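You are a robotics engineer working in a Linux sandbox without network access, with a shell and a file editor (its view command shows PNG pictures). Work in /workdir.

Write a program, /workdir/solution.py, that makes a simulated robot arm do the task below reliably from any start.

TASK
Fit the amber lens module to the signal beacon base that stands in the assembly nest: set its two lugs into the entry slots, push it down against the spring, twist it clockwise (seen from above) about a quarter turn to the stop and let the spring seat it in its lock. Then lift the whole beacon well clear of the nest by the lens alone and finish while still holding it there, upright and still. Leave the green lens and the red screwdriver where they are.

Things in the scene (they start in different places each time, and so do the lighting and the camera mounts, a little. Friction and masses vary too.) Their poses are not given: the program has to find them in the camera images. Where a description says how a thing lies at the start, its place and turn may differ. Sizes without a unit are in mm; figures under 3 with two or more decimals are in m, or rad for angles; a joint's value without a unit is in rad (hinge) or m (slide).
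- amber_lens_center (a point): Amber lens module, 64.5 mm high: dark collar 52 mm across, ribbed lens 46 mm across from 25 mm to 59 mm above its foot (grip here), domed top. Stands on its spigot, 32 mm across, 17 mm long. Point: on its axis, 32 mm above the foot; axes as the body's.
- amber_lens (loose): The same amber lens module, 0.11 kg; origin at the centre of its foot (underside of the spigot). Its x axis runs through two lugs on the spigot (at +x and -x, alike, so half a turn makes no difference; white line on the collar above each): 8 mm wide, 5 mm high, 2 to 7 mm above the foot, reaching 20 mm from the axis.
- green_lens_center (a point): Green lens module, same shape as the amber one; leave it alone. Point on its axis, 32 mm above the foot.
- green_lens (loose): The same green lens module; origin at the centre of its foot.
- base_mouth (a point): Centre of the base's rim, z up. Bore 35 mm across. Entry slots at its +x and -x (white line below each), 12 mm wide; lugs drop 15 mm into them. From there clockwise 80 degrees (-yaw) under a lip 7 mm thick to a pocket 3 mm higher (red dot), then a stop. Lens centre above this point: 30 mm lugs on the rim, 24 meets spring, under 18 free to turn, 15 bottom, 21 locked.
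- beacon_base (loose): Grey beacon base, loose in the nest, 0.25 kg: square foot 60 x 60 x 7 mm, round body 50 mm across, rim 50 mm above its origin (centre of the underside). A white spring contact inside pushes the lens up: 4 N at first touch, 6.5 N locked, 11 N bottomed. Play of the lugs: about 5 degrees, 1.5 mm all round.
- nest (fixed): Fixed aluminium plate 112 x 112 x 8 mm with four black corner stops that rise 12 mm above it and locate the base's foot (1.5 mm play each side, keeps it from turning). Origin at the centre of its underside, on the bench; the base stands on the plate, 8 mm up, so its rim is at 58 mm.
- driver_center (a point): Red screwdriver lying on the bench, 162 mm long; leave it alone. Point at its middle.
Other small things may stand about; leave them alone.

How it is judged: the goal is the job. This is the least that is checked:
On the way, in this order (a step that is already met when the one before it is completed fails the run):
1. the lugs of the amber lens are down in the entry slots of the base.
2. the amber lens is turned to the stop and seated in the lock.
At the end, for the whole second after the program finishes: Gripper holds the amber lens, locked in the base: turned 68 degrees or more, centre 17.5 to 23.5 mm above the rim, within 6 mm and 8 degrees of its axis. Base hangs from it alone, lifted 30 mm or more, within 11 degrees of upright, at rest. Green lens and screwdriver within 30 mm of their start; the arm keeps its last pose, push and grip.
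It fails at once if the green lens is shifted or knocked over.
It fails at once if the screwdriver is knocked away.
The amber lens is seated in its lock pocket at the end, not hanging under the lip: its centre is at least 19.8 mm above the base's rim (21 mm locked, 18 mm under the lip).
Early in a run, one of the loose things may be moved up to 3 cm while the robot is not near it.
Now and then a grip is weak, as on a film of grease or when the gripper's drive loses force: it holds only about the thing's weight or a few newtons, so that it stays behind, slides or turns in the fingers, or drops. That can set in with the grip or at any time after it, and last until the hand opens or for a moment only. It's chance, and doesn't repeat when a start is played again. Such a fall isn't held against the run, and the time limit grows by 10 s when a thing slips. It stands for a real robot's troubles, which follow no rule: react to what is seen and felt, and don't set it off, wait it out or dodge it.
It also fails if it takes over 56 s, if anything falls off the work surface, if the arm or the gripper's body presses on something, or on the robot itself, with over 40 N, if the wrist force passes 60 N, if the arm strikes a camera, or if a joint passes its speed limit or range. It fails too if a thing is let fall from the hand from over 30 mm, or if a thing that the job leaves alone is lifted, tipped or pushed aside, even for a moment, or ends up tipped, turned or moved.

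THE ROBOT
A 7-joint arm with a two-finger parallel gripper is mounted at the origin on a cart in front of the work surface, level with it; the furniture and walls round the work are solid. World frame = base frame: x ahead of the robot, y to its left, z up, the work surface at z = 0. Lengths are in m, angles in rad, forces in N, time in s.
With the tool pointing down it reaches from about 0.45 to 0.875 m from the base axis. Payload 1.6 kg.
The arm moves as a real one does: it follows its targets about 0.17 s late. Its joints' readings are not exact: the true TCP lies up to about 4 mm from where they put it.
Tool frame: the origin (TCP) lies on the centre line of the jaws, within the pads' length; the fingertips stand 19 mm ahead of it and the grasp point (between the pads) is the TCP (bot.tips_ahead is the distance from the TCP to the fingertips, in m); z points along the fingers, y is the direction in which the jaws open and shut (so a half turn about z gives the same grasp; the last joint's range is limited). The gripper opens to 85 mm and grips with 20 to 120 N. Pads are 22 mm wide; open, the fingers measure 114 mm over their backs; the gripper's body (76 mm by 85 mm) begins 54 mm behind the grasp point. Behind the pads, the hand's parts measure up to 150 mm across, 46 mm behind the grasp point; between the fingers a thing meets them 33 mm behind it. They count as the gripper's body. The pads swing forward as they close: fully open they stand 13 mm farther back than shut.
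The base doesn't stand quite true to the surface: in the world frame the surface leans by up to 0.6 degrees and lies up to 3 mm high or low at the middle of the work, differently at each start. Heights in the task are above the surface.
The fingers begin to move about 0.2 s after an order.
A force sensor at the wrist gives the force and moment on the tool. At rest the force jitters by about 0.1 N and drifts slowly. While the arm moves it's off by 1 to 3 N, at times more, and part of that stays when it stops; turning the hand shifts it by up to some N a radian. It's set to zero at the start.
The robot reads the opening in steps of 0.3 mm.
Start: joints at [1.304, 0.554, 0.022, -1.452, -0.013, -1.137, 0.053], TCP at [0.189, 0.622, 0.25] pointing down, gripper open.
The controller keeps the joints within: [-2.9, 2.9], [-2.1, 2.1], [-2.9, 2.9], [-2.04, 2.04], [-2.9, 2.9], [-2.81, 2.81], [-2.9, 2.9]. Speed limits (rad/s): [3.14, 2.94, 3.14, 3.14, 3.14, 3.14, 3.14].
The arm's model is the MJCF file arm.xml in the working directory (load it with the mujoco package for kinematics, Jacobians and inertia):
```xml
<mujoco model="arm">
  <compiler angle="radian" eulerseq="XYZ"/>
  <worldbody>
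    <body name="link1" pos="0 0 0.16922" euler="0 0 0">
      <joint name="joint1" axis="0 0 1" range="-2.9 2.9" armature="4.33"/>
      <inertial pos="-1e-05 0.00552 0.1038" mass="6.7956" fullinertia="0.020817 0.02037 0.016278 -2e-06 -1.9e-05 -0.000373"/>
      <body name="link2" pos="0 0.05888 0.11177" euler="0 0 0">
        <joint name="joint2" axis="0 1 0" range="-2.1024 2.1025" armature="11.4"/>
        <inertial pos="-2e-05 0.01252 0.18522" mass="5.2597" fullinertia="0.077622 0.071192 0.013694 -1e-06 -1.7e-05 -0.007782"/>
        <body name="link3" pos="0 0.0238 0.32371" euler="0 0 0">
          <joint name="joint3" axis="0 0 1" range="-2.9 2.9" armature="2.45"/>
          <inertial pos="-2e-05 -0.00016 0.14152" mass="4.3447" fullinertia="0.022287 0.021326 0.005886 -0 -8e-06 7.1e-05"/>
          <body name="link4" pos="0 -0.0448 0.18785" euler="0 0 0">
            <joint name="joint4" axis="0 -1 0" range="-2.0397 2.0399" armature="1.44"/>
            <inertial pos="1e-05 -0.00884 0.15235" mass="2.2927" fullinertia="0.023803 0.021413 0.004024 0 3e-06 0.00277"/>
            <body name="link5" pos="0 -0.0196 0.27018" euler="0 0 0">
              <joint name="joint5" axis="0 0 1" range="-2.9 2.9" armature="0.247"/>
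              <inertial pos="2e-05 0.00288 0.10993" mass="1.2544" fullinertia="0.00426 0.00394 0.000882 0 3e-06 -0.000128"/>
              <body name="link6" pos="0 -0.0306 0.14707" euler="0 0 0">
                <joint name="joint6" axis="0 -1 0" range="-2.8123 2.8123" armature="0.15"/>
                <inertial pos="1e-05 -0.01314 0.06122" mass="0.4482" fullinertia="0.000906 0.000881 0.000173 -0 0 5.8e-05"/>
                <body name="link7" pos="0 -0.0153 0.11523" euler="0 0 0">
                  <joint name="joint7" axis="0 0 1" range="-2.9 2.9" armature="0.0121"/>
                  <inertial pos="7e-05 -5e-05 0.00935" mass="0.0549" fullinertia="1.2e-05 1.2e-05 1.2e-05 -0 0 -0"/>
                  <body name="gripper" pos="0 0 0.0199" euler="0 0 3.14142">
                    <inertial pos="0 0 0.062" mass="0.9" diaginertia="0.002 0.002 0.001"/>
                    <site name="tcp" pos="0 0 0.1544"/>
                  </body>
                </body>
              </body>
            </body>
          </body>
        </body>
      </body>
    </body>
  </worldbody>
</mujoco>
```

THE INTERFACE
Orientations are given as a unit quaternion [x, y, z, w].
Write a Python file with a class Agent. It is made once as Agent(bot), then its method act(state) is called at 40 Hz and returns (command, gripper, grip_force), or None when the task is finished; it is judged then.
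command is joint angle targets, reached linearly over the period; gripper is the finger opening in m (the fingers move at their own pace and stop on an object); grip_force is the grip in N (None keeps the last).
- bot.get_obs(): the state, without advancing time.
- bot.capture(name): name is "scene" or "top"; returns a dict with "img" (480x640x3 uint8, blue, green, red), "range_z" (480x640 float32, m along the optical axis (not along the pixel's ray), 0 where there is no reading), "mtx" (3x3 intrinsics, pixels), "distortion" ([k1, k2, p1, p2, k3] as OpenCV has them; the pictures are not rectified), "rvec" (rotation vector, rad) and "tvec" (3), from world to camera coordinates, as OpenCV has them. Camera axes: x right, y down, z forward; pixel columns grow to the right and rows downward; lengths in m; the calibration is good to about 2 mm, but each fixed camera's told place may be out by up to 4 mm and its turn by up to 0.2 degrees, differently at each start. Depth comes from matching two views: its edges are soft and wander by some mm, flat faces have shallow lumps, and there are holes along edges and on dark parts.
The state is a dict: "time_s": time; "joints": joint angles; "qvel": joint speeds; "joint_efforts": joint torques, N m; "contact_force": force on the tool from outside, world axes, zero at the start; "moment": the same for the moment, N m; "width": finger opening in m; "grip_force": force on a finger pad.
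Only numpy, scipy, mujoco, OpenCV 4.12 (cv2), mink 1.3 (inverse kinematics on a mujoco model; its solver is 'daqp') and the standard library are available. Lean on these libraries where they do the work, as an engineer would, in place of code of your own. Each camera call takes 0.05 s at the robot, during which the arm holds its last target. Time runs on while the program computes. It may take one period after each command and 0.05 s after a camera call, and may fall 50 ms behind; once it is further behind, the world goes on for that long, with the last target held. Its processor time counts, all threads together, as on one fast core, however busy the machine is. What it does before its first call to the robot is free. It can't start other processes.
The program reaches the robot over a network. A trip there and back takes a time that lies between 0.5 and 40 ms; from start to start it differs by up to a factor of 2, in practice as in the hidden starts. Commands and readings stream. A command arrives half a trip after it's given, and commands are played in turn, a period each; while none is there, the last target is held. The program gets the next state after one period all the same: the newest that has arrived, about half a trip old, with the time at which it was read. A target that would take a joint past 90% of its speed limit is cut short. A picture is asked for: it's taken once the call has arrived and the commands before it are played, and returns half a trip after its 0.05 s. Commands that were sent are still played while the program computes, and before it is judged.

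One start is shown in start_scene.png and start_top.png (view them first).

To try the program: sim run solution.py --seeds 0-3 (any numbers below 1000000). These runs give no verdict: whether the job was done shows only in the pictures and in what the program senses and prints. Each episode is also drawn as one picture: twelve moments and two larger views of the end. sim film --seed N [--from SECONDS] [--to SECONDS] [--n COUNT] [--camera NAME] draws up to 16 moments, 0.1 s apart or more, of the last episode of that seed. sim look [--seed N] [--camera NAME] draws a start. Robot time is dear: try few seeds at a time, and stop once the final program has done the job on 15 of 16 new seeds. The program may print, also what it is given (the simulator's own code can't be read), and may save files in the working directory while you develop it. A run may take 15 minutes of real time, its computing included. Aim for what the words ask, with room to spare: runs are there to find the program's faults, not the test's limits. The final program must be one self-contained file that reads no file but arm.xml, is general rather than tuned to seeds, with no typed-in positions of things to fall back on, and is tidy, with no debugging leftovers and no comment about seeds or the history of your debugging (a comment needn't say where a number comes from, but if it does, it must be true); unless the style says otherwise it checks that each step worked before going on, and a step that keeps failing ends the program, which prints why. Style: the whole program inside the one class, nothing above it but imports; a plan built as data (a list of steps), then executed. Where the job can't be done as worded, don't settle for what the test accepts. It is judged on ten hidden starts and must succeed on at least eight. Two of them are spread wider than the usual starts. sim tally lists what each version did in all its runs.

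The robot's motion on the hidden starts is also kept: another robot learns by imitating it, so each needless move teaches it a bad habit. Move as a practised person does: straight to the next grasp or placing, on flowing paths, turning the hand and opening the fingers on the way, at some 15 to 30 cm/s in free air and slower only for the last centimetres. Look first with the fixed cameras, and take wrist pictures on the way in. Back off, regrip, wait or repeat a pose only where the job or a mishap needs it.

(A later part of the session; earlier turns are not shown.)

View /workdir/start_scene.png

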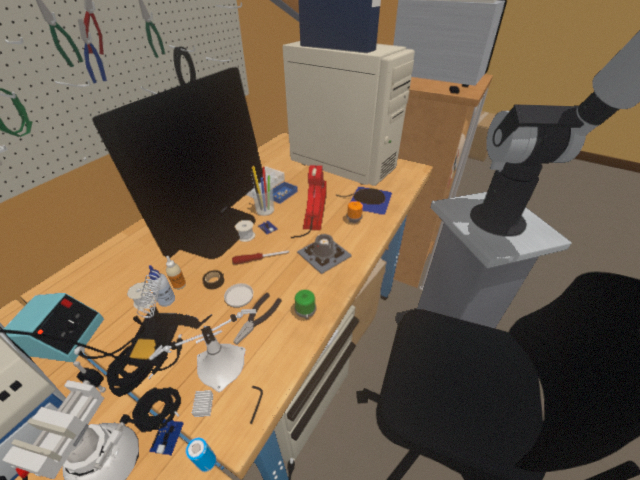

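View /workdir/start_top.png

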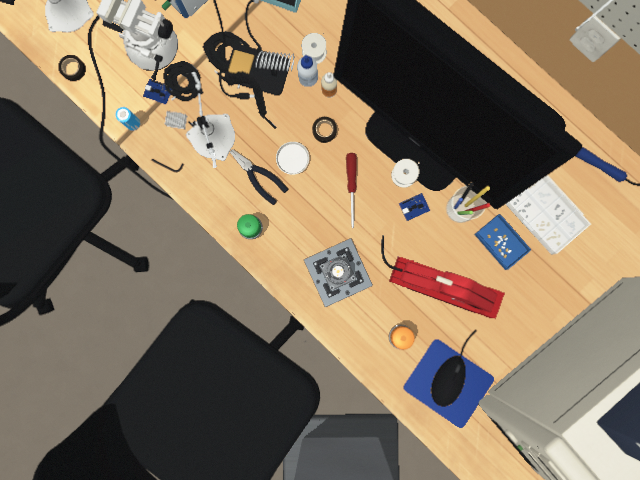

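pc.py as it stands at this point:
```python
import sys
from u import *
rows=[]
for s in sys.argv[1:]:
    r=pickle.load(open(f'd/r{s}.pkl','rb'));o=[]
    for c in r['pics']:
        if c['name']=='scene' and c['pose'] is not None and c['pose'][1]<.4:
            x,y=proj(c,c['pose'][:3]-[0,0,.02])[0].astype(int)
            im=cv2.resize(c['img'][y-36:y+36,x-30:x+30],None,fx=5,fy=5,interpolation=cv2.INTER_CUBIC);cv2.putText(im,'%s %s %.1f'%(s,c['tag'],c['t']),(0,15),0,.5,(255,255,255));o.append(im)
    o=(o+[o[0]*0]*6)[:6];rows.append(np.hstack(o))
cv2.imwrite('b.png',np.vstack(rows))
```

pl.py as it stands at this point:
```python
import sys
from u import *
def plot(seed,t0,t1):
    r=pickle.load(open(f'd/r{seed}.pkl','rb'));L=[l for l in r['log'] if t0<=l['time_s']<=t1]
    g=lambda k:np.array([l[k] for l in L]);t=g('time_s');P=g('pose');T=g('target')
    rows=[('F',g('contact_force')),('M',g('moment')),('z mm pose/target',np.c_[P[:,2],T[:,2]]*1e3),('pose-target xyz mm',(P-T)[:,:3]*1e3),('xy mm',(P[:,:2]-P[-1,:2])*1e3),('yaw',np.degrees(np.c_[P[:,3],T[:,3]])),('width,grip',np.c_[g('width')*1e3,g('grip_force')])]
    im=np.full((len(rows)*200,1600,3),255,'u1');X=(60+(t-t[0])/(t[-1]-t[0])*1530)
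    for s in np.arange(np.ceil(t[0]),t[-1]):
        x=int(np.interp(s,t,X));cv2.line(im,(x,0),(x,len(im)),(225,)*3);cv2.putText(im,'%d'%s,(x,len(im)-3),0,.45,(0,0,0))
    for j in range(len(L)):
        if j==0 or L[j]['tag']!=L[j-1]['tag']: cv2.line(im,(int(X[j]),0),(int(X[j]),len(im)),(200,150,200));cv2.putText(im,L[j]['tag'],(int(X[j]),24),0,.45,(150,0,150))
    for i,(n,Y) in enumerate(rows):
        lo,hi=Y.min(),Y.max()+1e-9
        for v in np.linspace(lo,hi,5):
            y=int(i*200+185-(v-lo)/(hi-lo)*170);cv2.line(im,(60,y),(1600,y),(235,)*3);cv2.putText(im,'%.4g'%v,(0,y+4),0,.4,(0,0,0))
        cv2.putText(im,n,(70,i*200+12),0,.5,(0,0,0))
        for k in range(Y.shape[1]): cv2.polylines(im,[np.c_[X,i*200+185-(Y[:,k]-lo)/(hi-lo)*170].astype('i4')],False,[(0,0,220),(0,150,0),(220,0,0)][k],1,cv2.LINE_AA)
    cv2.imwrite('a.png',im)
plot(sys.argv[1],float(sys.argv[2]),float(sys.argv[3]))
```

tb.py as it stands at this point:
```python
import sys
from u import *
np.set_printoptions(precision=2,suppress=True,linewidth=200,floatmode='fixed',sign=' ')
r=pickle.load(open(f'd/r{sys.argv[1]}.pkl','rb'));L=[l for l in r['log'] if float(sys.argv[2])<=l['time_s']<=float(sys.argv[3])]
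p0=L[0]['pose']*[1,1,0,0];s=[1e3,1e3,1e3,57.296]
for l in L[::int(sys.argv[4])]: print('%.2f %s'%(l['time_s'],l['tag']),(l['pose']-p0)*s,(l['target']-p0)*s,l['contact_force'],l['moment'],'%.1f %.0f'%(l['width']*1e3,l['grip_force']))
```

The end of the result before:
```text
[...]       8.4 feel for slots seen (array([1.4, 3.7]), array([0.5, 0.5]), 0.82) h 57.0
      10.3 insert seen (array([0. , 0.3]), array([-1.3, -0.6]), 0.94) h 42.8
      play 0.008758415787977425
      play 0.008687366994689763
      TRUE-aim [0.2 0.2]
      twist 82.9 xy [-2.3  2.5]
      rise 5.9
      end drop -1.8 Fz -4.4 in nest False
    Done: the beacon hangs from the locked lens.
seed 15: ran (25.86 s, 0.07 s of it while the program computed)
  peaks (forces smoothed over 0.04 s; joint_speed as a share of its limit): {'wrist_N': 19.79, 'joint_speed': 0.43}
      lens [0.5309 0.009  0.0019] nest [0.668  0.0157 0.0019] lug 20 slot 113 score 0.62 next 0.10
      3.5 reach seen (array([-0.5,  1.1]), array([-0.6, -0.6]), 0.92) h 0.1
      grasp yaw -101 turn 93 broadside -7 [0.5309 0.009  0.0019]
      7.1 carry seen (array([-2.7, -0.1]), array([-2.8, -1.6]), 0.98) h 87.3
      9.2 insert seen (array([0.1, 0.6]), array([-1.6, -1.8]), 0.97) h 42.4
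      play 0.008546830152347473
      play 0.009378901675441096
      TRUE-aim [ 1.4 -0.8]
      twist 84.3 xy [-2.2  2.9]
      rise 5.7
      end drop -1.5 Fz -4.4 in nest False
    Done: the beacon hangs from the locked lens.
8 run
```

```bash
cd /workdir; python3 pc.py 12 13 14 15; python3 pl.py 13 3 12; cp a.png c.png; python3 pl.py 12 3 23;  python3 tb.py 12 3.5 5.4 3
```

View /workdir/b.png

View /workdir/c.png

View /workdir/a.png

```text
3.51 reach [  0.00   0.00 122.64 -57.02] [ -1.63  -7.12 101.86 -57.43] [-0.92  0.73  0.40] [-0.06 -0.06  0.01] 80.1 0
3.65 reach [ -0.82  -5.76 108.99 -57.40] [ -2.04  -6.98  92.41 -57.44] [-0.13  0.48  0.78] [-0.07 -0.00  0.01] 80.1 0
3.73 reach [ -1.88  -6.03 101.66 -57.35] [ -2.12  -6.92  82.46 -57.44] [-0.50  0.20 -0.41] [-0.06 -0.00 -0.02] 80.1 0
3.80 reach [ -1.78  -5.75  95.17 -57.29] [ -2.12  -6.92  72.80 -57.44] [-0.86  0.64  0.28] [-0.03 -0.03  0.01] 80.1 0
3.88 reach [ -1.66  -5.66  87.24 -57.28] [ -2.12  -6.92  64.17 -57.44] [-0.19  1.07 -0.20] [-0.04 -0.00 -0.01] 80.1 0
3.95 reach [ -1.83  -5.60  78.08 -57.29] [ -2.12  -6.92  57.08 -57.44] [-0.34  1.38  0.23] [-0.03 -0.03  0.02] 80.1 0
4.03 reach [ -2.11  -5.61  69.02 -57.29] [ -2.12  -6.92  51.80 -57.44] [-0.17  1.45  0.25] [-0.02 -0.03  0.02] 80.1 0
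4.10 reach [ -2.37  -5.72  61.06 -57.31] [ -2.12  -6.92  48.35 -57.44] [-0.62  1.46  0.21] [-0.05 -0.02  0.02] 80.1 0
4.17 reach [ -2.55  -5.85  54.73 -57.32] [ -2.12  -6.92  46.55 -57.44] [-0.87  0.94  0.05] [-0.04 -0.02 -0.00] 80.1 0
4.25 reach [ -2.58  -6.09  50.34 -57.34] [ -2.12  -6.92  45.96 -57.44] [-0.08  1.64 -0.40] [-0.05 -0.00  0.01] 80.1 0
4.33 grasp [ -2.46  -6.36  47.83 -57.37] [ -2.12  -6.92  45.92 -57.44] [-0.24  1.20 -0.57] [-0.04 -0.01  0.02] 80.1 0
4.40 grasp [ -2.25  -6.55  46.75 -57.39] [ -2.12  -6.92  45.92 -57.44] [-0.07  0.91 -0.18] [-0.04 -0.00  0.00] 80.1 0
4.47 grasp [ -2.02  -6.65  46.48 -57.41] [ -2.12  -6.92  45.92 -57.44] [-0.45  0.96  0.23] [-0.05 -0.02  0.01] 80.1 0
4.55 grasp [ -1.87  -6.70  46.46 -57.42] [ -2.12  -6.92  45.92 -57.44] [-0.64  1.05 -0.04] [-0.04 -0.03  0.01] 72.1 0
4.62 grasp [ -1.81  -6.73  46.45 -57.42] [ -2.12  -6.92  45.92 -57.44] [-0.76  1.14 -0.08] [-0.05 -0.03  0.02] 61.5 0
4.70 grasp [ -1.83  -6.79  46.36 -57.43] [ -2.12  -6.92  45.92 -57.44] [-0.58  1.08  0.03] [-0.07 -0.03  0.03] 50.3 0
4.78 grasp [ -1.84  -7.11  46.61 -57.46] [ -2.12  -6.92  45.92 -57.44] [  0.62   4.45  10.38] [ 0.61 -0.13  0.00] 44.6 59
4.85 carry [ -1.87  -7.20  46.63 -57.48] [ -2.12  -6.92  46.02 -57.44] [-0.10  2.68  7.68] [ 0.38 -0.07  0.01] 44.6 60
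4.92 carry [ -1.86  -7.19  46.63 -57.48] [ -2.12  -6.92  47.31 -57.44] [-0.04  2.59  7.84] [ 0.31 -0.06  0.02] 44.6 60
5.00 carry [ -1.86  -7.19  46.63 -57.48] [ -2.12  -6.92  51.11 -57.44] [-0.03  2.41  7.81] [ 0.35 -0.08 -0.01] 44.6 60
5.08 carry [ -2.10  -7.42  46.93 -57.61] [ -2.12  -6.92  58.05 -57.44] [-0.51  0.83 -1.60] [-0.04 -0.02  0.03] 44.6 61
5.15 carry [ -2.79  -8.52  49.19 -57.66] [ -2.07  -6.88  68.16 -57.43] [-0.63  1.46 -1.62] [-0.06  0.00 -0.02] 44.6 61
5.22 carry [ -3.45  -9.07  54.47 -57.72] [ -1.32  -6.30  80.76 -57.25] [-0.73  1.11 -1.62] [-0.03 -0.02  0.01] 44.6 61
5.30 carry [ -4.02  -9.05  62.80 -57.77] [  0.97  -4.51  94.55 -56.70] [-1.09  0.84 -1.89] [-0.07 -0.03  0.01] 44.6 61
5.38 carry [ -3.74  -8.75  73.59 -57.66] [  5.41  -1.05 107.72 -55.63] [-0.81  1.11 -1.59] [-0.03 -0.00  0.01] 44.6 61
```

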